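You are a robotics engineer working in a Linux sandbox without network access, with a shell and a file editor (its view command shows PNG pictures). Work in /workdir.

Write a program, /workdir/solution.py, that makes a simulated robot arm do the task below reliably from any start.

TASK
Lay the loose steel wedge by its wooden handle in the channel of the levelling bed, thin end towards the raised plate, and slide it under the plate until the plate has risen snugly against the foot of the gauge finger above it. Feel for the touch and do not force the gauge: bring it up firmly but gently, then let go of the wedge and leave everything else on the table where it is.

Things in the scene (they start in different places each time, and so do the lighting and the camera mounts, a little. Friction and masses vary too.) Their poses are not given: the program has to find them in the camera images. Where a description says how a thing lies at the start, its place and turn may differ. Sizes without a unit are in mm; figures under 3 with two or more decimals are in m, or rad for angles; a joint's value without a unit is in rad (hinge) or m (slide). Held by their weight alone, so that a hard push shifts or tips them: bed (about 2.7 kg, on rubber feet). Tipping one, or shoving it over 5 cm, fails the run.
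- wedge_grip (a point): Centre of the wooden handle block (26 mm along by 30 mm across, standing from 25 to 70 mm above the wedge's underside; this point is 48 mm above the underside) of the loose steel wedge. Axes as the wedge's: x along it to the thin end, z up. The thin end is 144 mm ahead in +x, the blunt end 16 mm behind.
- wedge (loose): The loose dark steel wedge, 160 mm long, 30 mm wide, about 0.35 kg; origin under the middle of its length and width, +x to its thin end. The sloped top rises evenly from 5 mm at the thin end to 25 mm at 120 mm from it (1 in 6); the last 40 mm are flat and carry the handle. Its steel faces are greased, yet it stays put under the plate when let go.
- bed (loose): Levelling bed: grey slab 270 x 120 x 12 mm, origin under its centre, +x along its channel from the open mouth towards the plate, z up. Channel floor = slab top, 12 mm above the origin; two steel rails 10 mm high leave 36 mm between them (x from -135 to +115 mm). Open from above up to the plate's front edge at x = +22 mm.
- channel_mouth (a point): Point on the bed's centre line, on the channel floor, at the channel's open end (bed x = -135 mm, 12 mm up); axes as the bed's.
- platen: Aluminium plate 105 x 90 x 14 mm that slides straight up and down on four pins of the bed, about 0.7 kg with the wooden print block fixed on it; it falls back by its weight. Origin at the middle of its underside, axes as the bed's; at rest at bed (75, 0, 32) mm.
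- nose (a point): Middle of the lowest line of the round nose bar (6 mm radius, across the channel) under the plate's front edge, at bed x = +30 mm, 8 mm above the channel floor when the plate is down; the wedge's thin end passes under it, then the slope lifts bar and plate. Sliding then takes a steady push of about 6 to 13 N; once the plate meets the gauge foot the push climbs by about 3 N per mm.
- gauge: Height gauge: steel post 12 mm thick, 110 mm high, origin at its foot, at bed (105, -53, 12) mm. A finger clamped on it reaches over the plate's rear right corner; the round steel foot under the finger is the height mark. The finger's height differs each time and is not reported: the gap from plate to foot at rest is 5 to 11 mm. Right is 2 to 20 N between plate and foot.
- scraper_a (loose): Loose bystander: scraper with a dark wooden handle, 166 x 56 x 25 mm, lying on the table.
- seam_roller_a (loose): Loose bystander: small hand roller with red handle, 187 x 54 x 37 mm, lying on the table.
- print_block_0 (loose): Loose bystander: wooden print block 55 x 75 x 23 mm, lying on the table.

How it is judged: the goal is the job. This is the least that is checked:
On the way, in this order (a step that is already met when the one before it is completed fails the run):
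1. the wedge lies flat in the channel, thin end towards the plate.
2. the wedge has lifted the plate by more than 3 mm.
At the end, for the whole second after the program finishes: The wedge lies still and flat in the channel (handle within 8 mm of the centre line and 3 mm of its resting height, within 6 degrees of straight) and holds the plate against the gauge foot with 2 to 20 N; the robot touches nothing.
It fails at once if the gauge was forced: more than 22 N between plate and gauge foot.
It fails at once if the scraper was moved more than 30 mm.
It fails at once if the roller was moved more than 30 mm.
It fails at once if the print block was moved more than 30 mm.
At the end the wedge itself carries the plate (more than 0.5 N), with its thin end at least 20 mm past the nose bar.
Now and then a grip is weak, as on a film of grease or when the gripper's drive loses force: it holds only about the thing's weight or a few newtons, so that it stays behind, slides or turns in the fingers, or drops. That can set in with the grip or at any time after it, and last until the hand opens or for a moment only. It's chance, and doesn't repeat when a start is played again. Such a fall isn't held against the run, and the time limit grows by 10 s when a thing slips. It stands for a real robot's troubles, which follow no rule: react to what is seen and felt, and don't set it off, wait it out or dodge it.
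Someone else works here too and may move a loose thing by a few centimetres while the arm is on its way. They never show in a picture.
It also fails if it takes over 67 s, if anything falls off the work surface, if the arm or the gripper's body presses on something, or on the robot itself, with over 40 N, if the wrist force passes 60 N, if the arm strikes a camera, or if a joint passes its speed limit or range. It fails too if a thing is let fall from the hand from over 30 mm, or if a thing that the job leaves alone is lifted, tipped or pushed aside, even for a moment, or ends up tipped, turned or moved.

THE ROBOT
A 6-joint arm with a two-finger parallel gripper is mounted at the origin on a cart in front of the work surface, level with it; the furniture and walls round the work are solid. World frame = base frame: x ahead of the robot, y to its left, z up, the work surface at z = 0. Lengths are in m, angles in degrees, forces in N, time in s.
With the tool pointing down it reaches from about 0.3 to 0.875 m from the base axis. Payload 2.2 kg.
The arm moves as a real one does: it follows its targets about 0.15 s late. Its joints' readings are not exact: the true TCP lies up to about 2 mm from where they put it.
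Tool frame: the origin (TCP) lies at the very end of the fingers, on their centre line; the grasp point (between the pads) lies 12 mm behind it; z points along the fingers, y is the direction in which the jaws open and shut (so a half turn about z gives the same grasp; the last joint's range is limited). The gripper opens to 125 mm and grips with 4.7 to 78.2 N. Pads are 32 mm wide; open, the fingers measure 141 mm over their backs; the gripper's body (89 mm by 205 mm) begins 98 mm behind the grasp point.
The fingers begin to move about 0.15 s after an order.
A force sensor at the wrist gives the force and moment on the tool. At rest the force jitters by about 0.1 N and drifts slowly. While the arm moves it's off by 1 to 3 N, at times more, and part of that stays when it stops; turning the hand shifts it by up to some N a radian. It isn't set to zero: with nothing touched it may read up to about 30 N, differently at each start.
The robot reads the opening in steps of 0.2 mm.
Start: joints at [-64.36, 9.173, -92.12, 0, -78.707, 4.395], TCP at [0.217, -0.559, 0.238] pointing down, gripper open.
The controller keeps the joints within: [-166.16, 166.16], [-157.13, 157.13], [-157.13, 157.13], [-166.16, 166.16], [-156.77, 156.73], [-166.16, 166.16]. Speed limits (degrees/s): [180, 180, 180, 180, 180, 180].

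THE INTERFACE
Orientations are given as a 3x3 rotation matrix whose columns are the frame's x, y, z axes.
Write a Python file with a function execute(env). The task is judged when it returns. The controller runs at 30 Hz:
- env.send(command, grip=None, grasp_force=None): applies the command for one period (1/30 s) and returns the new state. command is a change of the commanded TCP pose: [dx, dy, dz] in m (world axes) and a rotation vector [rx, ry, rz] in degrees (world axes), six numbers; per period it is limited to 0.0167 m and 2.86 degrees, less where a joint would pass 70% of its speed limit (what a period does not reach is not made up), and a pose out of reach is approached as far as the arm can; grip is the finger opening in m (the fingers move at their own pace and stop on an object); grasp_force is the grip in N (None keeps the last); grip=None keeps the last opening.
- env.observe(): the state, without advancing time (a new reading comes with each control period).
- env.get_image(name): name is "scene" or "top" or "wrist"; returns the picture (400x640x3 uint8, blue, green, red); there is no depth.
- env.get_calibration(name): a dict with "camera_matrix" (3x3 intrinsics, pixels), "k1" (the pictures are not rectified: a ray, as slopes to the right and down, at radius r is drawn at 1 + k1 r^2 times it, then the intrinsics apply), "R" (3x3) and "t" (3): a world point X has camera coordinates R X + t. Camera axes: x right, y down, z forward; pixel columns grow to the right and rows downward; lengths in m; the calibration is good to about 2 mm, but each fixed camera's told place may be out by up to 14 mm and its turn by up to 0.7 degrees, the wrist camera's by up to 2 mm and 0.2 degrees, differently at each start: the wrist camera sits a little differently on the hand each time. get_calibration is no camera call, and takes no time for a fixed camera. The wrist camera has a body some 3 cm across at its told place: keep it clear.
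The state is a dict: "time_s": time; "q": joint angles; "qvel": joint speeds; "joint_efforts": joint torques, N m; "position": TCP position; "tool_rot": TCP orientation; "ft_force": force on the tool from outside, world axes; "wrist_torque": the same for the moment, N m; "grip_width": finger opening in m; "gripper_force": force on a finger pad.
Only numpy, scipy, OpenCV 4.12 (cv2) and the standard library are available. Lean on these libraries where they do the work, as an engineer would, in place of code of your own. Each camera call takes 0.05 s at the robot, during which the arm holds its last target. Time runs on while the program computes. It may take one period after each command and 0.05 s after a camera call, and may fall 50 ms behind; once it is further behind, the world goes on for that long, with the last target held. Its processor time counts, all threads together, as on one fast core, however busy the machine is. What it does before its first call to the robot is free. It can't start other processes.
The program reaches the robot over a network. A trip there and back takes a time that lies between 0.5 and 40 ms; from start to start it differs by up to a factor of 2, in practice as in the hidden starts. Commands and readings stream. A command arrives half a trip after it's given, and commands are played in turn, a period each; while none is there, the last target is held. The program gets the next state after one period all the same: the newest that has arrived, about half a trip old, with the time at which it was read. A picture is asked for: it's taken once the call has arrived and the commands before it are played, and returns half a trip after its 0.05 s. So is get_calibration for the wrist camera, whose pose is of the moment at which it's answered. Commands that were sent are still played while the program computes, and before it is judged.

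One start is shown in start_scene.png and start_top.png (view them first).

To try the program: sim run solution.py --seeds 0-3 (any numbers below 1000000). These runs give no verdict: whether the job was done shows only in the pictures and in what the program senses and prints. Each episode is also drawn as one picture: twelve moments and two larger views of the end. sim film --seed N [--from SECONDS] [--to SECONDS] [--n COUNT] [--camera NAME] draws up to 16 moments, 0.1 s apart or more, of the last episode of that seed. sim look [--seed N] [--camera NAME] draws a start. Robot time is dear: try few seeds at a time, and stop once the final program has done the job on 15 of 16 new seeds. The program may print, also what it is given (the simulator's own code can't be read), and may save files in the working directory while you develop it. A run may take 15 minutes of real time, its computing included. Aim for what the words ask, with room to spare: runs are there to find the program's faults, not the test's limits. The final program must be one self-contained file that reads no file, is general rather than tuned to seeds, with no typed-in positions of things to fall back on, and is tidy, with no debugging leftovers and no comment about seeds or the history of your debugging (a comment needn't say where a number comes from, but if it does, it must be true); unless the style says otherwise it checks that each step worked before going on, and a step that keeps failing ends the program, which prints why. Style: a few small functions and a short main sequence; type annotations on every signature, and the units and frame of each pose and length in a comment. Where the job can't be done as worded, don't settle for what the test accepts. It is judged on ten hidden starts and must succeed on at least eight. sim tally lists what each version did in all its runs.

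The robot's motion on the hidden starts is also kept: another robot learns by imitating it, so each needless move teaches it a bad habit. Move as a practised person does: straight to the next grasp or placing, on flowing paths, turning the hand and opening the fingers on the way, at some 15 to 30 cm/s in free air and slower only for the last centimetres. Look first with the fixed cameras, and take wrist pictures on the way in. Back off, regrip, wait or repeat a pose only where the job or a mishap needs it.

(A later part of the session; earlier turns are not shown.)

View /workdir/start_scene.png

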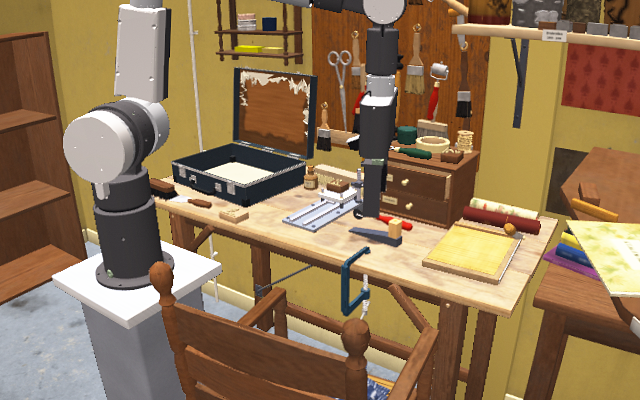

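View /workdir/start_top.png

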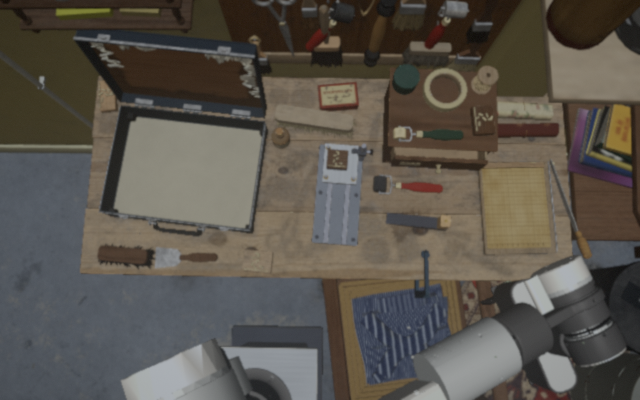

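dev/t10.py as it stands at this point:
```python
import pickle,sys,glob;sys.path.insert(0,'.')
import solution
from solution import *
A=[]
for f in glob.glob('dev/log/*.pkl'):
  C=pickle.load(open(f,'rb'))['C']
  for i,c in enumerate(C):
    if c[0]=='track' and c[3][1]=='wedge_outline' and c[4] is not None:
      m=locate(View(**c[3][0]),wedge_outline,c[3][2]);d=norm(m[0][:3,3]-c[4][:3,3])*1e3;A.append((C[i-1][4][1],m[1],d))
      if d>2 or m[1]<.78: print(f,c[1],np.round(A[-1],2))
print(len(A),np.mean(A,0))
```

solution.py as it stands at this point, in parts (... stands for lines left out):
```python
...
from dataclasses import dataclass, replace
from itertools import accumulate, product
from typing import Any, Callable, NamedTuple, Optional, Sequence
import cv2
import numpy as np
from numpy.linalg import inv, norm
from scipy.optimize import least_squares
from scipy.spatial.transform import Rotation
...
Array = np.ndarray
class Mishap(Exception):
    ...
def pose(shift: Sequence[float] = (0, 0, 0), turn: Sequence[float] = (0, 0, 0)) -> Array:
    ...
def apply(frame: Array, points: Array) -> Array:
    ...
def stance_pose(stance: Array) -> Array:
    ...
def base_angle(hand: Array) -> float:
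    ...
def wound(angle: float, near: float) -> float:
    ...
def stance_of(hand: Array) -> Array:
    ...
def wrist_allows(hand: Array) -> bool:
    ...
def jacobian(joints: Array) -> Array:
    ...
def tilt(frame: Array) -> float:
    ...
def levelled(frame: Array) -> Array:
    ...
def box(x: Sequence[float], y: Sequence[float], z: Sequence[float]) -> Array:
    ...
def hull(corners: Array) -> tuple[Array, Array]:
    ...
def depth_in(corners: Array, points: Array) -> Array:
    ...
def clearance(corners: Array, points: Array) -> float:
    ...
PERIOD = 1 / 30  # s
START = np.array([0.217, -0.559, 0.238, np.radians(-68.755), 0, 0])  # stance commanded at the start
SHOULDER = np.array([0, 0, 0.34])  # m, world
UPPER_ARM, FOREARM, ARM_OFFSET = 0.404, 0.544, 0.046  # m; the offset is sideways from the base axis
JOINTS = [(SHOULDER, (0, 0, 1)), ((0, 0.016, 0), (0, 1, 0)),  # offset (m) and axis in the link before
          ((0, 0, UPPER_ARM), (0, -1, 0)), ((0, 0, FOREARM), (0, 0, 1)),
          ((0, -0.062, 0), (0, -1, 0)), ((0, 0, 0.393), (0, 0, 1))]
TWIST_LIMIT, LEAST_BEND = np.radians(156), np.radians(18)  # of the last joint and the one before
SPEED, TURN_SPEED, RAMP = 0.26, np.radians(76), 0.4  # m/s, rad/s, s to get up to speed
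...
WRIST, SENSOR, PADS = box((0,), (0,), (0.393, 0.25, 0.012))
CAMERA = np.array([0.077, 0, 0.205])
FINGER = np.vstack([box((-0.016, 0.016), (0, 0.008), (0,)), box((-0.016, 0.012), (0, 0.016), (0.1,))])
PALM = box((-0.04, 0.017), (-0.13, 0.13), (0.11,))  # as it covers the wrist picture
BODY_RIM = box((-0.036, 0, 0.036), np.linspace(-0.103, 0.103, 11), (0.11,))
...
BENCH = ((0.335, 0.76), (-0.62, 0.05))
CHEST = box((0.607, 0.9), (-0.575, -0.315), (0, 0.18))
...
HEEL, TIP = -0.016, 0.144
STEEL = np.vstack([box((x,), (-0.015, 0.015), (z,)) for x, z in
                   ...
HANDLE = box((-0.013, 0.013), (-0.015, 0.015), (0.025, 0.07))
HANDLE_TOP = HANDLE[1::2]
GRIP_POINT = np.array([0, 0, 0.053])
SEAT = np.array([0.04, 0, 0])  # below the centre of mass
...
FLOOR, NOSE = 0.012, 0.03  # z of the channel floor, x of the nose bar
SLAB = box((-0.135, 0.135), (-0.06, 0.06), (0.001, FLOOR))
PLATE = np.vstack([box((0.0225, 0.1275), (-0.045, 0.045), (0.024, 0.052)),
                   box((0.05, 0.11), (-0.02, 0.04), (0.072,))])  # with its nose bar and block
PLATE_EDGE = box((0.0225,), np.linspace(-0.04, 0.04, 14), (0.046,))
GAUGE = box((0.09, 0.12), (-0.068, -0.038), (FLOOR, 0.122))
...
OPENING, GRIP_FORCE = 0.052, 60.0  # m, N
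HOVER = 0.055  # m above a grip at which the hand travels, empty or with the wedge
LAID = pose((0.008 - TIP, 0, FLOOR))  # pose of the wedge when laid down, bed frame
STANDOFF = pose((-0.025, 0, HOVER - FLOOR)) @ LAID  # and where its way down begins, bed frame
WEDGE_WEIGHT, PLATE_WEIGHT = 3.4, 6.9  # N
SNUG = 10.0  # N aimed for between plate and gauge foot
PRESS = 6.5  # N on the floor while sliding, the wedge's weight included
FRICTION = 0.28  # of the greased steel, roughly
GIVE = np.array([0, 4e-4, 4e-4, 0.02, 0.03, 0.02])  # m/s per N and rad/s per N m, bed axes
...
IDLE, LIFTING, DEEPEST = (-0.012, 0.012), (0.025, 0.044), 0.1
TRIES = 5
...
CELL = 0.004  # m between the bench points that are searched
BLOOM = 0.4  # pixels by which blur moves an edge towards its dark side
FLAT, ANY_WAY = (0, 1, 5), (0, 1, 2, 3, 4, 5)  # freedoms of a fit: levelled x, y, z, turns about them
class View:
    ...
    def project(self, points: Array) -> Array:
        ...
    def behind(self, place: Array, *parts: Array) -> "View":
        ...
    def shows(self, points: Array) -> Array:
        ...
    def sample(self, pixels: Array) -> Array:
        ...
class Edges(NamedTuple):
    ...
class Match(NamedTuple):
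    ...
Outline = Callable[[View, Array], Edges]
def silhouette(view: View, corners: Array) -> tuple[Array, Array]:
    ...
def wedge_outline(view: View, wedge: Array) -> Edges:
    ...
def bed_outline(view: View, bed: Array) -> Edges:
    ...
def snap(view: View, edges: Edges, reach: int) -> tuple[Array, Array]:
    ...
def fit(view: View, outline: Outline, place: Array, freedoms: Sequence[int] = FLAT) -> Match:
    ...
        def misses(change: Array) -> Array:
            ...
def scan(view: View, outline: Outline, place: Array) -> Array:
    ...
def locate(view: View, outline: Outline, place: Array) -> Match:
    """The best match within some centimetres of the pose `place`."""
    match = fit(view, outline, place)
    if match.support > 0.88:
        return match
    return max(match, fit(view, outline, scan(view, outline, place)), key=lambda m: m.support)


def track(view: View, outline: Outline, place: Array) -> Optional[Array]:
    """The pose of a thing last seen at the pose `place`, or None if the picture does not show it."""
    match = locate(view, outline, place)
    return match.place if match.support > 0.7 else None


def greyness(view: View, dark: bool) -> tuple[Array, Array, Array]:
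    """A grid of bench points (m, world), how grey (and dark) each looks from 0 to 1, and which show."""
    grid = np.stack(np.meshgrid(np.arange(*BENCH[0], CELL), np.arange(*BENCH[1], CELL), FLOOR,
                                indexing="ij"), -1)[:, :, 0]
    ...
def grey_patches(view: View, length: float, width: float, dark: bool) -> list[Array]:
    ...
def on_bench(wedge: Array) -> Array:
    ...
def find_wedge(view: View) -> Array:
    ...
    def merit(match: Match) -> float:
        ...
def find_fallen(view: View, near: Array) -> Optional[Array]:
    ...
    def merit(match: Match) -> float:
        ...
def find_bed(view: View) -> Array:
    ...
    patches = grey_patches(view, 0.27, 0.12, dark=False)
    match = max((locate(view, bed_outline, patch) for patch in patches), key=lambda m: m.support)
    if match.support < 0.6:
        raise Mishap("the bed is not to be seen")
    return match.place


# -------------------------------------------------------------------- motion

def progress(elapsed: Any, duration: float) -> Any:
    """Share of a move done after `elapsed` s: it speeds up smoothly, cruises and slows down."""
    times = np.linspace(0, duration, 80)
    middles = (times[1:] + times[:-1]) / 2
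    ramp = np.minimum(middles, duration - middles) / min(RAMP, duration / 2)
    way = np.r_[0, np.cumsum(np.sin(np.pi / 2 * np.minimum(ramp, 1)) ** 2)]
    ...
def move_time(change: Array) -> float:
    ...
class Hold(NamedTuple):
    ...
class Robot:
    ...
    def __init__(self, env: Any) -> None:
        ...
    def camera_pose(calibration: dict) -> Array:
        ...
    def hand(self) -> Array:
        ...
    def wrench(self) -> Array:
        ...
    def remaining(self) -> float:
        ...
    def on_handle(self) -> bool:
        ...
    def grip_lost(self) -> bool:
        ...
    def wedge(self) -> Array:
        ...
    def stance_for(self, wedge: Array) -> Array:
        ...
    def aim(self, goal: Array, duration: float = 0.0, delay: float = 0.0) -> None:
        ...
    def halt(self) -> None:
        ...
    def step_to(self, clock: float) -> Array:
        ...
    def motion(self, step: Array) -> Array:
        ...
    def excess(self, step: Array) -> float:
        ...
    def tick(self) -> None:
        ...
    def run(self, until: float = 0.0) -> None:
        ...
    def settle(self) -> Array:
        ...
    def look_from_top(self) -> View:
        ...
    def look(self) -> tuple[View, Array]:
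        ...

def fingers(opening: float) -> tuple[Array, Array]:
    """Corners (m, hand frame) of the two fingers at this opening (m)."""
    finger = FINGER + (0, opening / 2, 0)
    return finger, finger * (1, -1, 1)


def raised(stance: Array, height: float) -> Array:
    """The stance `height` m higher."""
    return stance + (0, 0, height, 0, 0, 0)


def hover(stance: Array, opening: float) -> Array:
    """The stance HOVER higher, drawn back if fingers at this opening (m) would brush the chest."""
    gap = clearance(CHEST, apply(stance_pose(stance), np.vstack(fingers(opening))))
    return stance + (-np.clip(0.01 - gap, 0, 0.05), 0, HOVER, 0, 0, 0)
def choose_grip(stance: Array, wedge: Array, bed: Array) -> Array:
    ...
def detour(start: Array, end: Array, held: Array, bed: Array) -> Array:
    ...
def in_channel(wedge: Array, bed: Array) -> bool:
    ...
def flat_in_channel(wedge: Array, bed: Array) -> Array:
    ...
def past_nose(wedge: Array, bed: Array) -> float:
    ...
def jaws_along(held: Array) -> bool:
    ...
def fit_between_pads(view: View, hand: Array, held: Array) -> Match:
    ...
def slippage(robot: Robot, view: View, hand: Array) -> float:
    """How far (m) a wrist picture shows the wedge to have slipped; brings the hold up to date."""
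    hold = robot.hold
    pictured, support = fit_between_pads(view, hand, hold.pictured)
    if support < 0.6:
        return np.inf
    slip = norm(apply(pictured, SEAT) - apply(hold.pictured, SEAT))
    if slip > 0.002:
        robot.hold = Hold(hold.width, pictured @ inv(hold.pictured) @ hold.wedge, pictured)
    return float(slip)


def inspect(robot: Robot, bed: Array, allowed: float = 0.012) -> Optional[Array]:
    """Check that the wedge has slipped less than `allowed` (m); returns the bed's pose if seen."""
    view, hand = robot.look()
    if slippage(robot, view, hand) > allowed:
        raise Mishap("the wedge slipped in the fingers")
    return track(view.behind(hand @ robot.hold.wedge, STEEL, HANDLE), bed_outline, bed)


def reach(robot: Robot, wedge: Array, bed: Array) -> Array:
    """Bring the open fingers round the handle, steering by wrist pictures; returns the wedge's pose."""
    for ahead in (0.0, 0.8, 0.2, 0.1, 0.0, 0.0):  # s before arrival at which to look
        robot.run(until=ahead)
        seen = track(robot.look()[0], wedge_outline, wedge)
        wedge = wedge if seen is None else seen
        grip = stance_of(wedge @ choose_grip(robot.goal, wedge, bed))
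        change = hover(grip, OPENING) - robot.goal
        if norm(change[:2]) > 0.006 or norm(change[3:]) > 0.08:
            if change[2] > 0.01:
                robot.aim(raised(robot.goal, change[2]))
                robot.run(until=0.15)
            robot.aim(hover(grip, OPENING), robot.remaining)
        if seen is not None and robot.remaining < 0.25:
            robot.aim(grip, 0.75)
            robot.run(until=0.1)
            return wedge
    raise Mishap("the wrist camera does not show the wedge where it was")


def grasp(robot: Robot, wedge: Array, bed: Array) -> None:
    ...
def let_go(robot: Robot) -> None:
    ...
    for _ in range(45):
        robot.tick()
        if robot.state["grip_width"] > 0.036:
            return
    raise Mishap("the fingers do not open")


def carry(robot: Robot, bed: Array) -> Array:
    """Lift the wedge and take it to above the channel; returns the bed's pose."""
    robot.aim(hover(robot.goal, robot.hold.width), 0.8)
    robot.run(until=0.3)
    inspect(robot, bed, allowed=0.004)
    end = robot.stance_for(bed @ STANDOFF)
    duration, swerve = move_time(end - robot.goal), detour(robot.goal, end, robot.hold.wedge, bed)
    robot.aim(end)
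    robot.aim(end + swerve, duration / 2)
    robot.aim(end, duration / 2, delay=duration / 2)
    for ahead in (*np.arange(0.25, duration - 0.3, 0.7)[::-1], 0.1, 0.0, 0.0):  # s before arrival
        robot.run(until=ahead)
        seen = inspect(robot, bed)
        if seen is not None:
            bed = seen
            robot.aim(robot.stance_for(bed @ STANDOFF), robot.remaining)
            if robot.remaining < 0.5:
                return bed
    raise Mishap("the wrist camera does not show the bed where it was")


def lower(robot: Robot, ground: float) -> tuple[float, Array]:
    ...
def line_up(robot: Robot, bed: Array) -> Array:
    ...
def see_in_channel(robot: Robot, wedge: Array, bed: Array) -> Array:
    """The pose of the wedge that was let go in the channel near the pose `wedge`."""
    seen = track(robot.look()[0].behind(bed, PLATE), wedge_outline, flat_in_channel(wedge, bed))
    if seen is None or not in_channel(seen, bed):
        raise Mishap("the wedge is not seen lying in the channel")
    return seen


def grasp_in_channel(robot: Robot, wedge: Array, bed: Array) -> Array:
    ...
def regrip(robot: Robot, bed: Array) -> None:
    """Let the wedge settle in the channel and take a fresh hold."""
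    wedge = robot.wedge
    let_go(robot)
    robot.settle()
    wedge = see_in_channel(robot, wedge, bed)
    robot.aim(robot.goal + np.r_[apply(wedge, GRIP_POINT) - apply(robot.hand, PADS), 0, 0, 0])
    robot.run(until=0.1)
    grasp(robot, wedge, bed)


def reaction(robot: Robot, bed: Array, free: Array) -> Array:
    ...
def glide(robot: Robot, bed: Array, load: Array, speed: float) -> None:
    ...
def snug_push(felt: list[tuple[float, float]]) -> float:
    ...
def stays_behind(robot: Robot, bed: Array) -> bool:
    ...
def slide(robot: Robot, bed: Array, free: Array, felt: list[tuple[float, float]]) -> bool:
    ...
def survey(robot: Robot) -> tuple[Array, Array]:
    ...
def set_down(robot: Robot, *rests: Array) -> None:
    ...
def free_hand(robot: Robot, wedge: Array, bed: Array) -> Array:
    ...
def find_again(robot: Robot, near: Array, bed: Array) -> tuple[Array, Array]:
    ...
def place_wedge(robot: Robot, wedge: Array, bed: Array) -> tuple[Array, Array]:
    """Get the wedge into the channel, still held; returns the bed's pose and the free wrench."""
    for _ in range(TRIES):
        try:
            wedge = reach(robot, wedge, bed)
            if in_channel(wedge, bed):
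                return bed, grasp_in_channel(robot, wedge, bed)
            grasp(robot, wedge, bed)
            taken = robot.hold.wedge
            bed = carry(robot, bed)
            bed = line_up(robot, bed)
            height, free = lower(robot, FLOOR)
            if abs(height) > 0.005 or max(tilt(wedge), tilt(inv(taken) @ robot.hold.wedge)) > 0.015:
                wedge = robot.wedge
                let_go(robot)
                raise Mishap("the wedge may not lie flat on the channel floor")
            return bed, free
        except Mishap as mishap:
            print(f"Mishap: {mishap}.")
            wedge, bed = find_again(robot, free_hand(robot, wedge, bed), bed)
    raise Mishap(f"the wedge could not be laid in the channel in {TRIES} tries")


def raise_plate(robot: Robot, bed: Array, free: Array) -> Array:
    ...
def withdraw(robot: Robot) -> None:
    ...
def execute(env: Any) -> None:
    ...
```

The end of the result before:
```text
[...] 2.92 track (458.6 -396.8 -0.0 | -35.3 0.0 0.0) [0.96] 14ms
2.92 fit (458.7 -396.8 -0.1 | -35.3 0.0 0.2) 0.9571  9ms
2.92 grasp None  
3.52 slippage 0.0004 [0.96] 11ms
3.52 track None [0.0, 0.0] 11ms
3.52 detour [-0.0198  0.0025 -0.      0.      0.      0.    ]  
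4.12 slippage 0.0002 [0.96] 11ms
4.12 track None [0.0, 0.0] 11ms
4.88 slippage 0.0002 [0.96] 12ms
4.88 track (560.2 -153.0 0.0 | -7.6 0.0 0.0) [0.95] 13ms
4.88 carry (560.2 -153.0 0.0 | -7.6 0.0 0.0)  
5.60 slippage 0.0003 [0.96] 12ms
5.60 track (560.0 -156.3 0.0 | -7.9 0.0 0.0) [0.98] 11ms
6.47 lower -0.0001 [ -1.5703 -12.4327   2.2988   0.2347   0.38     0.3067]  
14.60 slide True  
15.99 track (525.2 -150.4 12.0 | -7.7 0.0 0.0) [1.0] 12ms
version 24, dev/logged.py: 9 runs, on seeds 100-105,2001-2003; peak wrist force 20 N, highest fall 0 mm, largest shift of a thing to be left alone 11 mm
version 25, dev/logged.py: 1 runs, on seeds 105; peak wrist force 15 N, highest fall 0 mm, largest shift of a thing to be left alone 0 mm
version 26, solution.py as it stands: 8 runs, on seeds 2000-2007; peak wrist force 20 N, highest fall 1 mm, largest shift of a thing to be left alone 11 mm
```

```bash
cd /workdir && python3 -c "
import pickle,cv2,numpy as np
L=pickle.load(open('dev/log/2001.pkl','rb'))
I=[]
for n,t,im in L['I'][1:7]:
  im=cv2.resize(im,None,fx=1.5,fy=1.5,interpolation=cv2.INTER_CUBIC)[:460].copy();cv2.putText(im,str(t),(5,20),0,.7,(0,255,0),2);I.append(im)
cv2.imwrite('dev/b.png',np.vstack([np.hstack(I[i:i+2]) for i in range(0,6,2)]))
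from scipy.spatial.transform import Rotation as R
c=np.array([.217,-.559,.238])
for cmd,k,s in L['S']:
  c=c+cmd[:3]
  if 2.2<s['time_s']<4.0: print('%.2f'%s['time_s'],(c*1e3).round(1),(np.array(s['position'])*1e3).round(1),R.from_matrix(np.array(s['tool_rot'])*(1,-1,-1)).as_euler('ZYX',degrees=True).round(2),np.round(s['ft_force'],1),round(s['grip_width']*1e3,1))
"; sim film --seed 2001 --camera wrist --from 2.5 --to 3.6 --n 12
```

View /workdir/dev/b.png

View /workdir/pics/part_10_2001.png

```text
2.23 [ 455.5 -393.8   64.8] [ 454.5 -395.    84.3] [-1.2505e+02  2.0000e-02  7.0000e-02] [  0.2 -12.8   7. ] 52.0
2.27 [ 456.  -393.8   60.1] [ 455.5 -395.5   80.9] [-1.2511e+02  1.0000e-02  1.6000e-01] [  0.1 -12.4   8.3] 52.0
2.30 [ 456.4 -393.8   55.7] [ 456.1 -395.6   76.9] [-1.2517e+02  1.0000e-02  1.8000e-01] [ -0.5 -12.6   8.3] 52.0
2.33 [ 456.8 -393.7   51.8] [ 456.3 -395.4   72.2] [-1.2523e+02  2.0000e-02  1.4000e-01] [  0.6 -13.    8.5] 52.0
2.37 [ 457.1 -393.7   48.4] [ 456.3 -394.9   67.2] [-1.2527e+02  2.0000e-02  6.0000e-02] [  0.4 -12.8   7.9] 52.0
2.40 [ 457.4 -393.6   45.7] [ 456.1 -394.3   62.2] [-1.2532e+02  3.0000e-02 -3.0000e-02] [ -0.1 -12.2   6.8] 52.0
2.43 [ 457.6 -393.6   43.7] [ 456.  -393.9   57.5] [-1.2536e+02  3.0000e-02 -1.1000e-01] [ -0.2 -12.    6.2] 52.0
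2.47 [ 457.7 -393.6   42.3] [ 456.1 -393.6   53.4] [-1.2539e+02  3.0000e-02 -1.6000e-01] [  0.1 -12.2   5.9] 52.0
2.50 [ 457.8 -393.6   41.5] [ 456.2 -393.4   49.9] [-1.2541e+02  3.0000e-02 -1.8000e-01] [ -1.6 -12.7   5.6] 52.0
2.53 [ 457.8 -393.6   41.1] [ 456.4 -393.2   47.1] [-1.2544e+02  3.0000e-02 -1.9000e-01] [ -0.6 -12.3   5.9] 52.0
2.57 [ 457.8 -393.6   41. ] [ 456.7 -393.2   45. ] [-1.2545e+02  3.0000e-02 -1.9000e-01] [ -0.5 -12.3   6. ] 52.0
2.60 [ 457.8 -393.6   41. ] [ 457.  -393.2   43.5] [-1.2546e+02  3.0000e-02 -1.7000e-01] [ -0.5 -12.4   6.1] 52.0
2.63 [ 457.8 -393.6   41. ] [ 457.3 -393.4   42.7] [-1.2547e+02  3.0000e-02 -1.3000e-01] [ -0.3 -12.9   6. ] 52.0
2.67 [ 457.8 -393.6   41. ] [ 457.7 -393.5   42.3] [-1.2547e+02  2.0000e-02 -9.0000e-02] [ -0.3 -12.6   6.1] 51.6
2.70 [ 457.8 -393.6   41. ] [ 458.  -393.8   42.2] [-1.2547e+02  1.0000e-02 -4.0000e-02] [ -0.2 -13.1   6.5] 47.5
2.73 [ 457.8 -393.6   41. ] [ 458.3 -394.    42.2] [-1.2546e+02  0.0000e+00  1.0000e-02] [ -0.1 -12.4   6.6] 40.8
2.77 [ 457.8 -393.6   41. ] [ 458.5 -394.1   42.3] [-1.2546e+02 -0.0000e+00  4.0000e-02] [  0.2 -12.5   6.8] 32.9
2.80 [ 457.8 -393.6   41. ] [ 457.9 -393.6   42.3] [-1.2542e+02  1.0000e-02 -6.0000e-02] [ 0.5 -8.6 19.6] 25.8
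2.83 [ 457.8 -393.6   41. ] [ 458.3 -393.9   42.3] [-1.2547e+02 -1.0000e-02  0.0000e+00] [ -0.1 -12.6   7.4] 25.8
2.87 [ 457.8 -393.6   41. ] [ 458.3 -393.9   42.3] [-1.2547e+02 -0.0000e+00 -1.0000e-02] [ -0.6 -11.9   9.2] 25.8
2.96 [ 457.8 -393.6   41. ] [ 458.3 -393.9   42.3] [-1.2547e+02 -1.0000e-02 -0.0000e+00] [ -0.6 -11.8   9. ] 25.8
2.99 [ 457.8 -393.6   41.2] [ 458.3 -393.9   42.3] [-125.47   -0.      0.  ] [ -0.6 -11.7   9. ] 25.8
3.02 [ 457.8 -393.6   41.7] [ 458.3 -393.9   42.3] [-1.2547e+02 -1.0000e-02 -0.0000e+00] [ -0.9 -11.7   9.8] 25.8
3.06 [ 457.8 -393.6   42.6] [ 458.3 -393.9   42.3] [-1.2546e+02 -1.0000e-02  1.0000e-02] [ -0.8 -12.    9.6] 25.8
3.09 [ 457.8 -393.6   44. ] [ 458.3 -393.9   42.3] [-125.47   -0.      0.  ] [ -0.8 -11.9   9.8] 25.8
3.12 [ 457.8 -393.6   46. ] [ 458.3 -393.9   42.3] [-1.2547e+02 -1.0000e-02  1.0000e-02] [ -0.6 -11.7   9.9] 25.8
3.16 [ 457.8 -393.6   48.6] [ 458.3 -393.9   42.3] [-1.2547e+02 -1.0000e-02  1.0000e-02] [ -0.7 -12.2   8.7] 25.8
3.19 [ 457.8 -393.6   51.8] [ 458.2 -393.9   42.3] [-1.2548e+02 -0.0000e+00  2.0000e-02] [  0.2 -13.3   3.8] 25.8
3.23 [ 457.8 -393.6   55.4] [ 457.8 -393.4   42.5] [-1.2549e+02  2.0000e-02 -4.0000e-02] [  1.2 -13.3   0.8] 25.8
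3.26 [ 457.8 -393.6   59.5] [ 456.5 -392.4   43.4] [-1.2549e+02  3.0000e-02 -2.3000e-01] [ -0.3 -13.    1. ] 25.8
3.29 [ 457.8 -393.6   63.9] [ 455.2 -391.4   45.2] [-1.2549e+02  3.0000e-02 -4.2000e-01] [ -1.2 -12.1   0.3] 25.8
3.33 [ 457.8 -393.6   68.5] [ 454.5 -390.9   47.9] [-1.2549e+02  3.0000e-02 -5.1000e-01] [ -1.3 -11.9   0.1] 25.8
3.36 [ 457.8 -393.6   73.1] [ 454.7 -391.1   51.5] [-1.2549e+02  3.0000e-02 -4.8000e-01] [ -0.9 -12.   -0.2] 25.8
3.39 [ 457.8 -393.6   77.5] [ 455.5 -391.7   56.1] [-1.2549e+02  3.0000e-02 -3.7000e-01] [ -0.4 -12.6   1.8] 25.8
3.42 [ 457.8 -393.6   81.6] [ 456.5 -392.4   61.1] [-1.2548e+02  2.0000e-02 -2.3000e-01] [  0.3 -13.    2.9] 25.8
3.46 [ 457.8 -393.6   85.2] [ 457.6 -393.2   66.4] [-1.2548e+02  2.0000e-02 -8.0000e-02] [  0.8 -14.    2.7] 25.8
3.56 [ 457.8 -393.5   88.4] [ 459.4 -394.6   80.5] [-125.47    0.      0.2 ] [ -0.5 -13.5   4.2] 25.8
3.59 [ 457.6 -393.2   91. ] [ 460.  -395.    83.5] [-125.47    0.      0.29] [  0.9 -13.6   4.6] 25.8
3.62 [ 457.2 -392.3   93. ] [ 460.  -395.    85.5] [-1.2548e+02  1.0000e-02  3.1000e-01] [  1.6 -13.9   3.9] 25.8
3.66 [ 456.4 -390.6   94.4] [ 459.3 -394.5   87. ] [-1.2548e+02  1.0000e-02  2.0000e-01] [  0.6 -13.3   2.9] 25.8
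3.69 [ 455.2 -387.9   95.3] [ 458.2 -393.6   88.3] [-1.2548e+02  1.0000e-02  5.0000e-02] [ -0.2 -12.7   3. ] 25.8
3.73 [ 453.5 -384.1   95.8] [ 457.3 -392.6   89.9] [-1.254e+02  2.000e-02 -6.000e-02] [ -1.3 -12.2   2.5] 25.8
3.76 [ 451.3 -379.1   96. ] [ 457.2 -391.8   91.8] [-1.2528e+02  1.0000e-02 -2.0000e-02] [ -0.8 -12.7   2.5] 25.8
3.79 [ 448.6 -373.1   96.1] [ 457.4 -391.    93.9] [-1.2508e+02 -2.0000e-02  1.5000e-01] [  0.7 -13.9   4.3] 25.8
3.83 [ 445.6 -366.2   96.1] [ 457.  -389.3   95.7] [-1.2479e+02 -5.0000e-02  3.0000e-01] [  2.3 -14.2   4.7] 25.8
3.86 [ 442.2 -358.4   96.2] [ 455.5 -385.9   96.9] [-1.2441e+02 -7.0000e-02  3.3000e-01] [  1.  -16.2   4.8] 25.8
3.89 [ 438.6 -350.    96.2] [ 452.9 -380.7   97.4] [-1.2395e+02 -6.0000e-02  2.3000e-01] [ -1.4 -15.1   4.4] 25.8
3.92 [ 435.  -341.4   96.2] [ 449.6 -374.3   97.3] [-1.2339e+02 -4.0000e-02  8.0000e-02] [ -1.5 -14.1   3.7] 25.8
3.96 [ 431.4 -332.7   96.3] [ 446.2 -367.3   97.1] [-1.2275e+02 -3.0000e-02 -3.0000e-02] [ -0.4 -13.9   2.2] 25.8
3.99 [ 427.9 -324.1   96.3] [ 442.8 -359.9   97.1] [-1.2204e+02 -3.0000e-02 -9.0000e-02] [  0.5 -14.    2.3] 25.8
picture: /workdir/pics/part_10_2001.png
```

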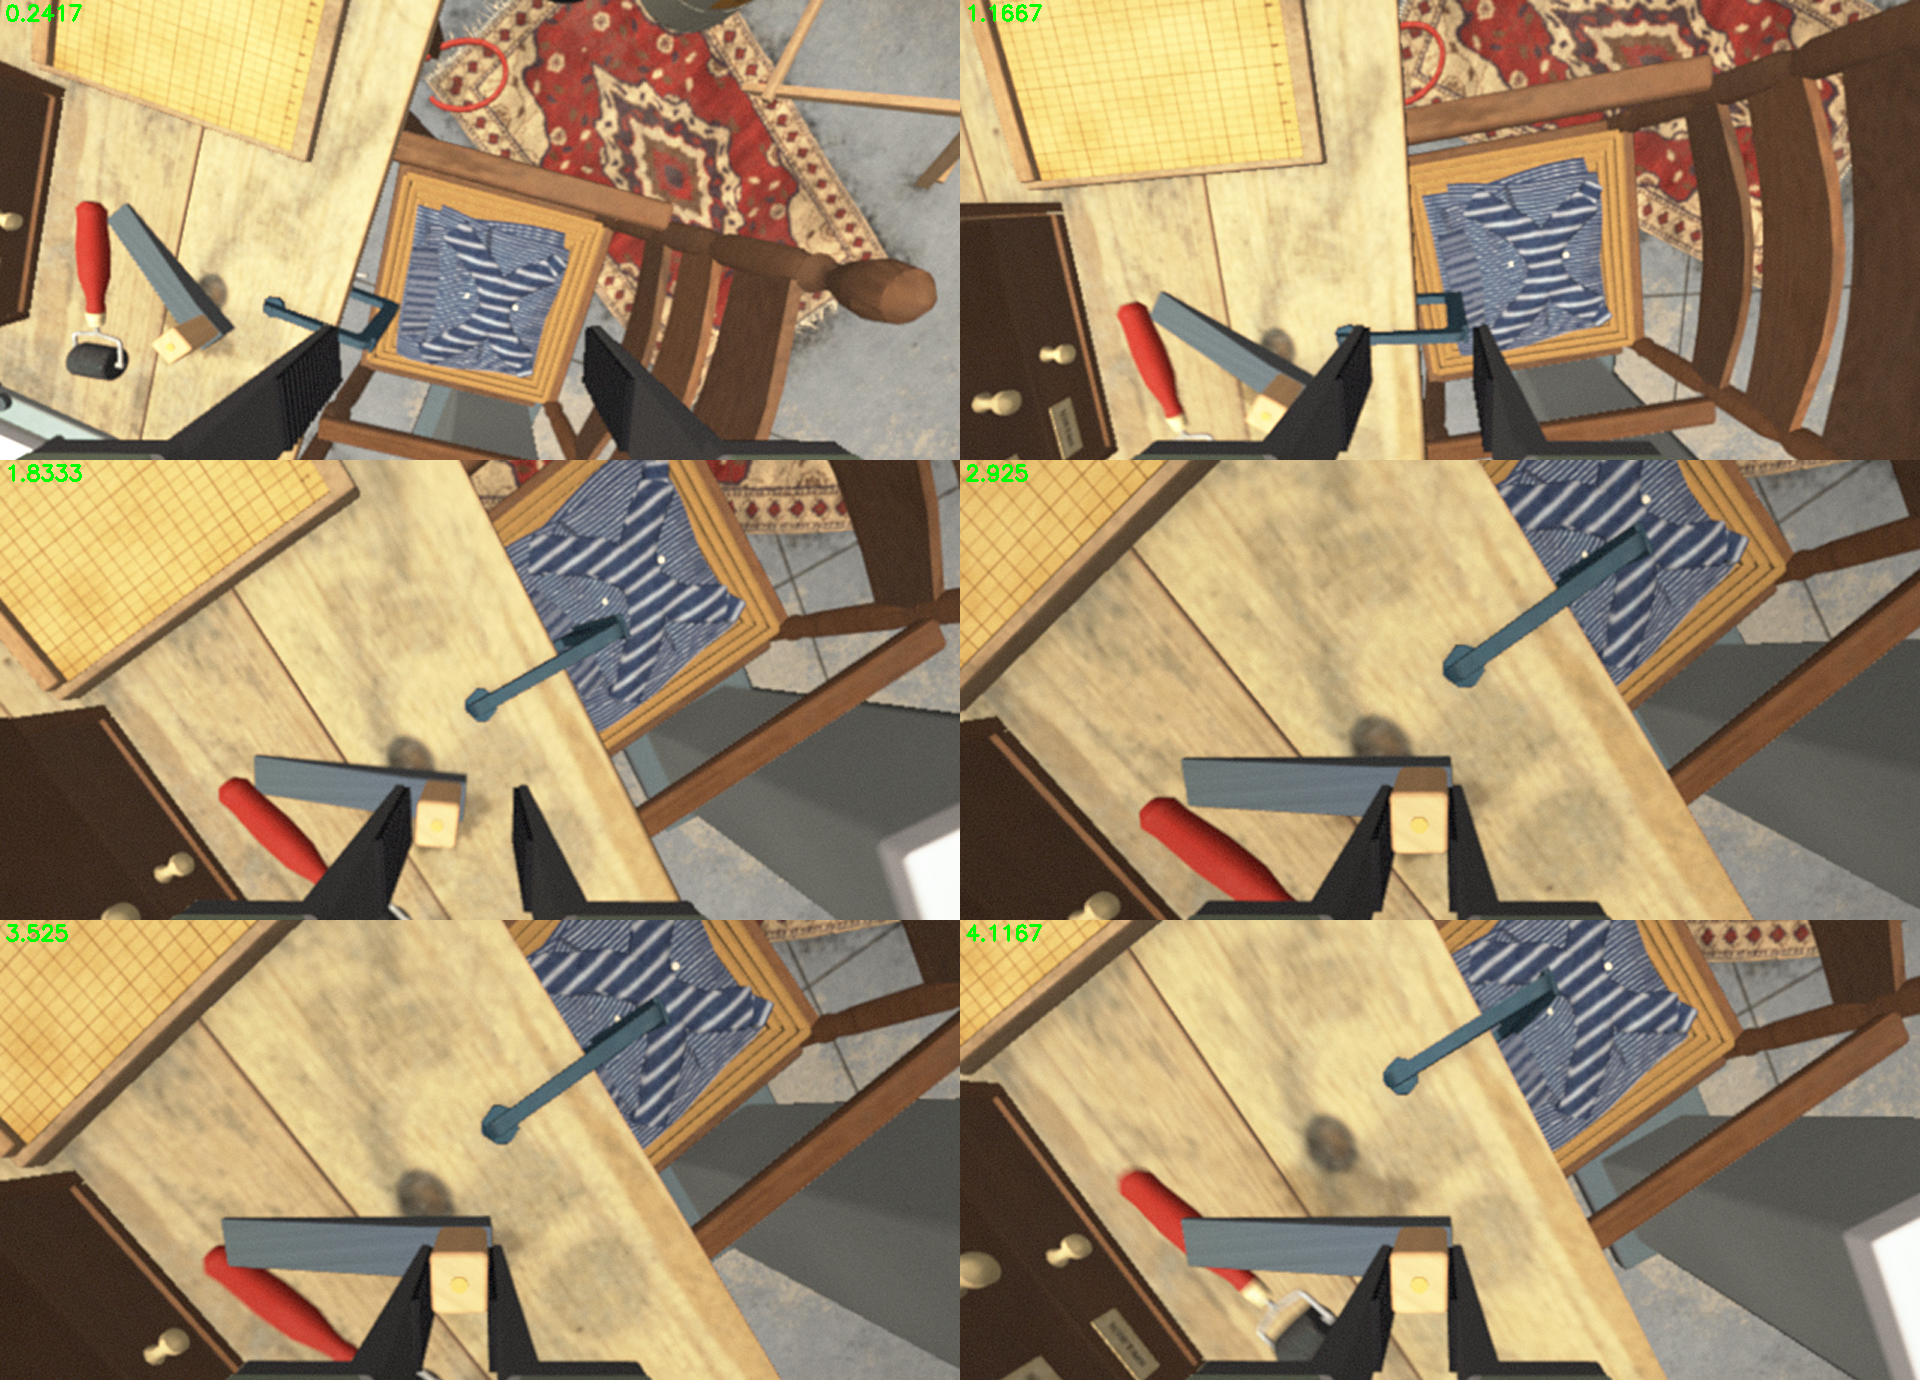

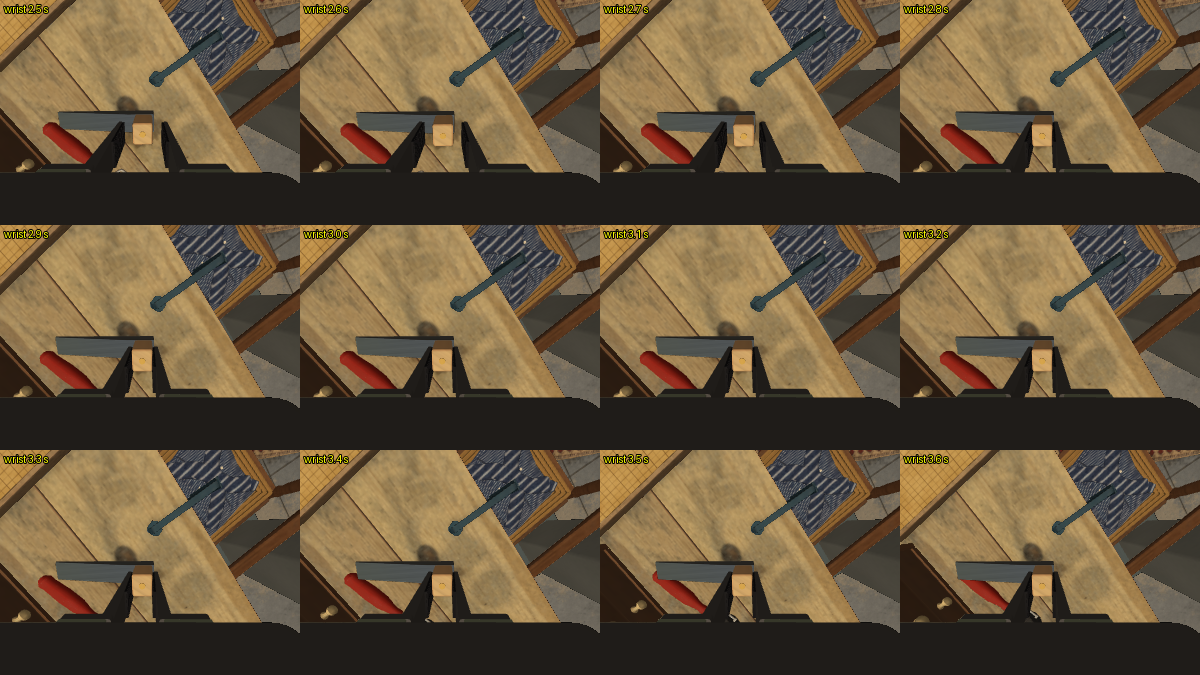

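```bash
cd /workdir && cp solution.py dev/v26.py && python3 - <<'E'
s=open('solution.py').read()
def rep(a,b):
    global s
    assert s.count(a)==1,a
    s=s.replace(a,b)
rep('''# -------------------------------------------------------------------- motion
''','''def clutter(view: View, wedge: Array) -> list[Array]:
    """Points (m, world) where dark things lie close to a wedge standing on the bench at the pose `wedge`."""
    around = apply(wedge, box(np.arange(HEEL - 0.02, TIP + 0.02, CELL), np.arange(-8, 9) * CELL, (FLOOR,)))
    around = around[view.behind(wedge, STEEL, HANDLE).shows(around)]
    if len(around) == 0 or tilt(wedge) > 0.06 or wedge[2, 3] > FLOOR / 2:
        return []
    green = view.sample(view.project(around[None]))[0, :, 1]
    return list(around[green < 0.4 * np.percentile(green, 70)])


def way_out(wedge: Array, things: list[Array]) -> Array:
    """Unit vector (world) that leads from the pose `wedge` away from points (m, world); zero if clear."""
    points = apply(inv(wedge), np.reshape(things, (-1, 3)))
    offsets = (np.clip(points, STEEL.min(0), STEEL.max(0)) - points) * (1, 1, 0)
    gaps = norm(offsets, axis=1, keepdims=True)
    away = (offsets / (gaps + 0.001) ** 2 * (gaps < 0.012)).sum(0)
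    return levelled(wedge)[:3, :3] @ away / (norm(away) + 1e-9)


# -------------------------------------------------------------------- motion
''')
rep('''def track(view: View, outline: Outline, place: Array) -> Optional[Array]:
    """The pose of a thing last seen at the pose `place`, or None if the picture does not show it."""
    match = locate(view, outline, place)
    return match.place if match.support > 0.7 else None
''','''def track(view: View, outline: Outline, place: Array, support: float = 0.7) -> Optional[Array]:
    """The pose of a thing last seen at the pose `place`, or None if the picture does not show it."""
    match = locate(view, outline, place)
    return match.place if match.support > support else None
''')
rep('''wedge_outline, flat_in_channel(wedge, bed))
''','''wedge_outline, flat_in_channel(wedge, bed), 0.55)
''')
rep('''    slip = norm(apply(pictured, SEAT) - apply(hold.pictured, SEAT))
    if slip > 0.002:
        robot.hold = Hold(hold.width, pictured @ inv(hold.pictured) @ hold.wedge, pictured)
    return float(slip)
''','''    change, edges = pictured @ inv(hold.pictured), wedge_outline(view, hand @ hold.pictured)
    moved = view.project(apply(hand @ change @ inv(hand), edges.points)) - view.project(edges.points)
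    slip = norm(apply(pictured, SEAT) - apply(hold.pictured, SEAT))
    if slip < 0.002 or np.abs((moved * edges.normals).sum(1)).max() < 1.5:  # within the picture's noise
        return 0.0
    robot.hold = Hold(hold.width, change @ hold.wedge, pictured)
    return float(slip)
''')
rep('''def reach(robot: Robot, wedge: Array, bed: Array) -> Array:
    """Bring the open fingers round the handle, steering by wrist pictures; returns the wedge's pose."""
    for ahead in (0.0, 0.8, 0.2, 0.1, 0.0, 0.0):  # s before arrival at which to look
        robot.run(until=ahead)
        seen = track(robot.look()[0], wedge_outline, wedge)
        wedge = wedge if seen is None else seen
''','''def reach(robot: Robot, wedge: Array, bed: Array) -> tuple[Array, Array]:
    """Bring the open fingers round the handle, steering by wrist pictures.

    Returns the wedge's pose and its way out. The fingers stand a little off centre that way,
    so that closing them cannot shove the wedge against a thing that lies next to it.
    """
    things: list[Array] = []
    for ahead in (0.0, 0.8, 0.2, 0.1, 0.0, 0.0):  # s before arrival at which to look
        robot.run(until=ahead)
        view = robot.look()[0]
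        seen = track(view, wedge_outline, wedge)
        if seen is not None:
            wedge, things = seen, things + clutter(view, seen)
''')
rep('''            robot.aim(grip, 0.75)
            robot.run(until=0.1)
            return wedge
''','''            away, jaws = way_out(wedge, things), stance_pose(grip)[:3, 1]
            robot.aim(shifted(grip, 0.004 * (away @ jaws) * jaws), 0.75)
            robot.run(until=0.1)
            return wedge, away
''')
rep('''def raised(stance: Array, height: float) -> Array:
    """The stance `height` m higher."""
    return stance + (0, 0, height, 0, 0, 0)
''','''def shifted(stance: Array, shift: Sequence[float]) -> Array:
    """The stance moved by `shift` (m, world axes)."""
    return stance + np.r_[shift, 0, 0, 0]


def raised(stance: Array, height: float) -> Array:
    """The stance `height` m higher."""
    return shifted(stance, (0, 0, height))
''')
rep('robot.aim(robot.goal + np.r_[apply(wedge, GRIP_POINT) - apply(robot.hand, PADS), 0, 0, 0])','robot.aim(shifted(robot.goal, apply(wedge, GRIP_POINT) - apply(robot.hand, PADS)))')
rep('''def carry(robot: Robot, bed: Array) -> Array:
    """Lift the wedge and take it to above the channel; returns the bed's pose."""
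    robot.aim(hover(robot.goal, robot.hold.width), 0.8)
''','''def carry(robot: Robot, bed: Array, away: Array) -> Array:
    """Lift the wedge by its way out, `away`, and take it to above the channel; returns the bed's pose."""
    robot.aim(shifted(robot.goal, 0.009 * away), 0.45)
    robot.aim(hover(robot.goal, robot.hold.width), 0.8, delay=0.15 * norm(away))
''')
rep('wedge = reach(robot, wedge, bed)','wedge, away = reach(robot, wedge, bed)')
rep('bed = carry(robot, bed)','bed = carry(robot, bed, away)')
open('solution.py','w').write(s)
E
cat > dev/t11.py <<'E'
import pickle,sys,glob,time;sys.path.insert(0,'.')
from solution import *
I=[]
for f in sorted(glob.glob('dev/log/*.pkl')):
  try:
    L=pickle.load(open(f,'rb'));te=[c[2] for c in L['C'] if c[0]=='reach'][0]
    T=[c for c in L['C'] if c[0]=='track' and c[2]<=te and c[4] is not None];th=[]
    for c in T: v=View(**c[3][0]);w=c[4];t=time.time();th+=clutter(v,w);dt=time.time()-t
  except Exception as e: print(f,'skip',e);continue
  a=way_out(w,th);p=apply(inv(w),np.reshape(th,(-1,3)));g=norm((np.clip(p,STEEL.min(0),STEEL.max(0))-p)[:,:2],axis=1)
  px=[]
  for i,c in enumerate(L['C']):
    if c[0]=='slippage' and L['C'][i-1][0]=='fit':
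      k=L['C'][i-1];vv=View(**k[3][0]);a0,a1=k[3][2],k[4][0];e=wedge_outline(vv,a0)
      if len(e.points): px.append('%.1f/%.1f'%(c[4]*1e3,np.abs(((vv.project(apply(a1@inv(a0),e.points))-vv.project(e.points))*e.normals).sum(1)).max()))
  print(f[8:-4],len(th),'gap %.0f'%(g.min()*1e3) if len(g) else '',(a@w[:3,:3]).round(2) if a.any() else '','%.0fms'%(dt*1e3),*px)
  if len(th):
    im=v.image.copy()
    for u in v.project(np.array(th)): cv2.circle(im,tuple(u.astype(int)),1,(0,255,0),-1)
    s=apply(w,SEAT);cv2.arrowedLine(im,*[tuple(v.project(x).astype(int)) for x in(s,s+.05*a)],(255,0,255),2);cv2.putText(im,f[8:-4],(5,20),0,.7,(0,255,0),2);I.append(im[:320])
while len(I)%3:I.append(I[0]*0)
cv2.imwrite('dev/b.png',np.vstack([np.hstack(I[i:i+3]) for i in range(0,len(I),3)]))
E
python3 dev/t11.py
```

View /workdir/dev/b.png

```text
0 123 gap 1 [-0.64  0.77  0.  ] 1ms
1 0   1ms
100 8 gap 13  1ms 0.3/0.2 0.1/0.1 0.2/0.1 0.1/0.1
101 0   1ms 0.1/0.1 0.4/0.3 0.4/0.3 0.2/0.1
102 3 gap 5 [-0.  1.  0.] 1ms 0.0/0.1 0.1/0.1 0.2/0.2 0.1/0.3 0.3/0.2
103 2 gap 13  1ms inf/31.5 0.0/0.1 0.6/0.4 0.4/0.3 0.5/0.3
104 0   1ms 3.1/2.1 0.0/0.1 0.9/0.6 0.6/0.4 0.6/0.4
105 5 gap 9 [-0.  1.  0.] 1ms 0.1/0.1 0.2/0.2 0.7/0.5 0.4/0.2
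11 105 gap 4 [-0.46  0.89  0.  ] 1ms 0.3/0.2 0.1/0.1 0.5/1.3 0.2/1.1 0.1/0.6
13 7 gap 20  1ms 0.2/0.2 0.1/0.5 13.5/8.7
14 0   1ms 0.3/0.2 0.3/0.5 0.1/0.2 0.2/0.2 0.2/0.3
17 0   1ms 0.1/0.1 0.3/0.1 0.1/0.1 1.0/0.2
18 125 gap 0 [-1.  0.  0.] 1ms 0.1/0.1 0.6/0.4 0.8/0.8 0.6/0.8 0.6/4.5 0.5/4.1
18d 122 gap 0 [-1.  0.  0.] 1ms 0.2/0.2 0.6/0.4
2001 173 gap 0 [-0.55 -0.83  0.  ] 1ms 0.4/0.3 0.2/0.2 0.2/0.2 0.3/0.2
2002 0   1ms 14.4/4.0 2.9/3.5 0.5/0.5 3.5/0.6 1.1/1.5 1.5/1.5
2003 0   1ms 0.2/0.1 0.0/0.1 0.2/0.3 0.6/0.5
21 0   1ms 4.9/3.5 0.1/0.1 0.1/0.1 0.1/0.1 0.2/0.2 0.1/0.1
23 2 gap 14  1ms 0.7/0.4 0.4/0.3 0.4/0.2 0.4/0.3 0.1/0.3 0.4/0.3
23d 2 gap 14  1ms 0.8/0.5 0.7/0.4
23e 2 gap 14  1ms 0.7/0.4 0.4/0.3 0.4/0.2 0.4/0.3 0.1/0.3 0.4/0.3
25 1 gap 14  1ms 0.2/0.1 0.1/0.1 21.4/13.7 0.1/0.1 0.1/0.1 0.2/0.1
28 0   1ms 0.1/0.1 0.3/0.2 0.2/0.2 0.1/0.1 0.0/0.1 0.2/0.1
3 3 gap 15  1ms 15.8/10.3 0.3/0.2 0.2/0.2 0.2/0.1
32 2 gap 19  1ms 0.1/0.1 0.1/0.1 0.1/0.1 0.3/0.2 0.3/0.2
44 0   1ms 0.0/0.0 0.2/0.2 0.4/0.3
7 3 gap 20  1ms 0.1/0.1 0.2/0.7
```

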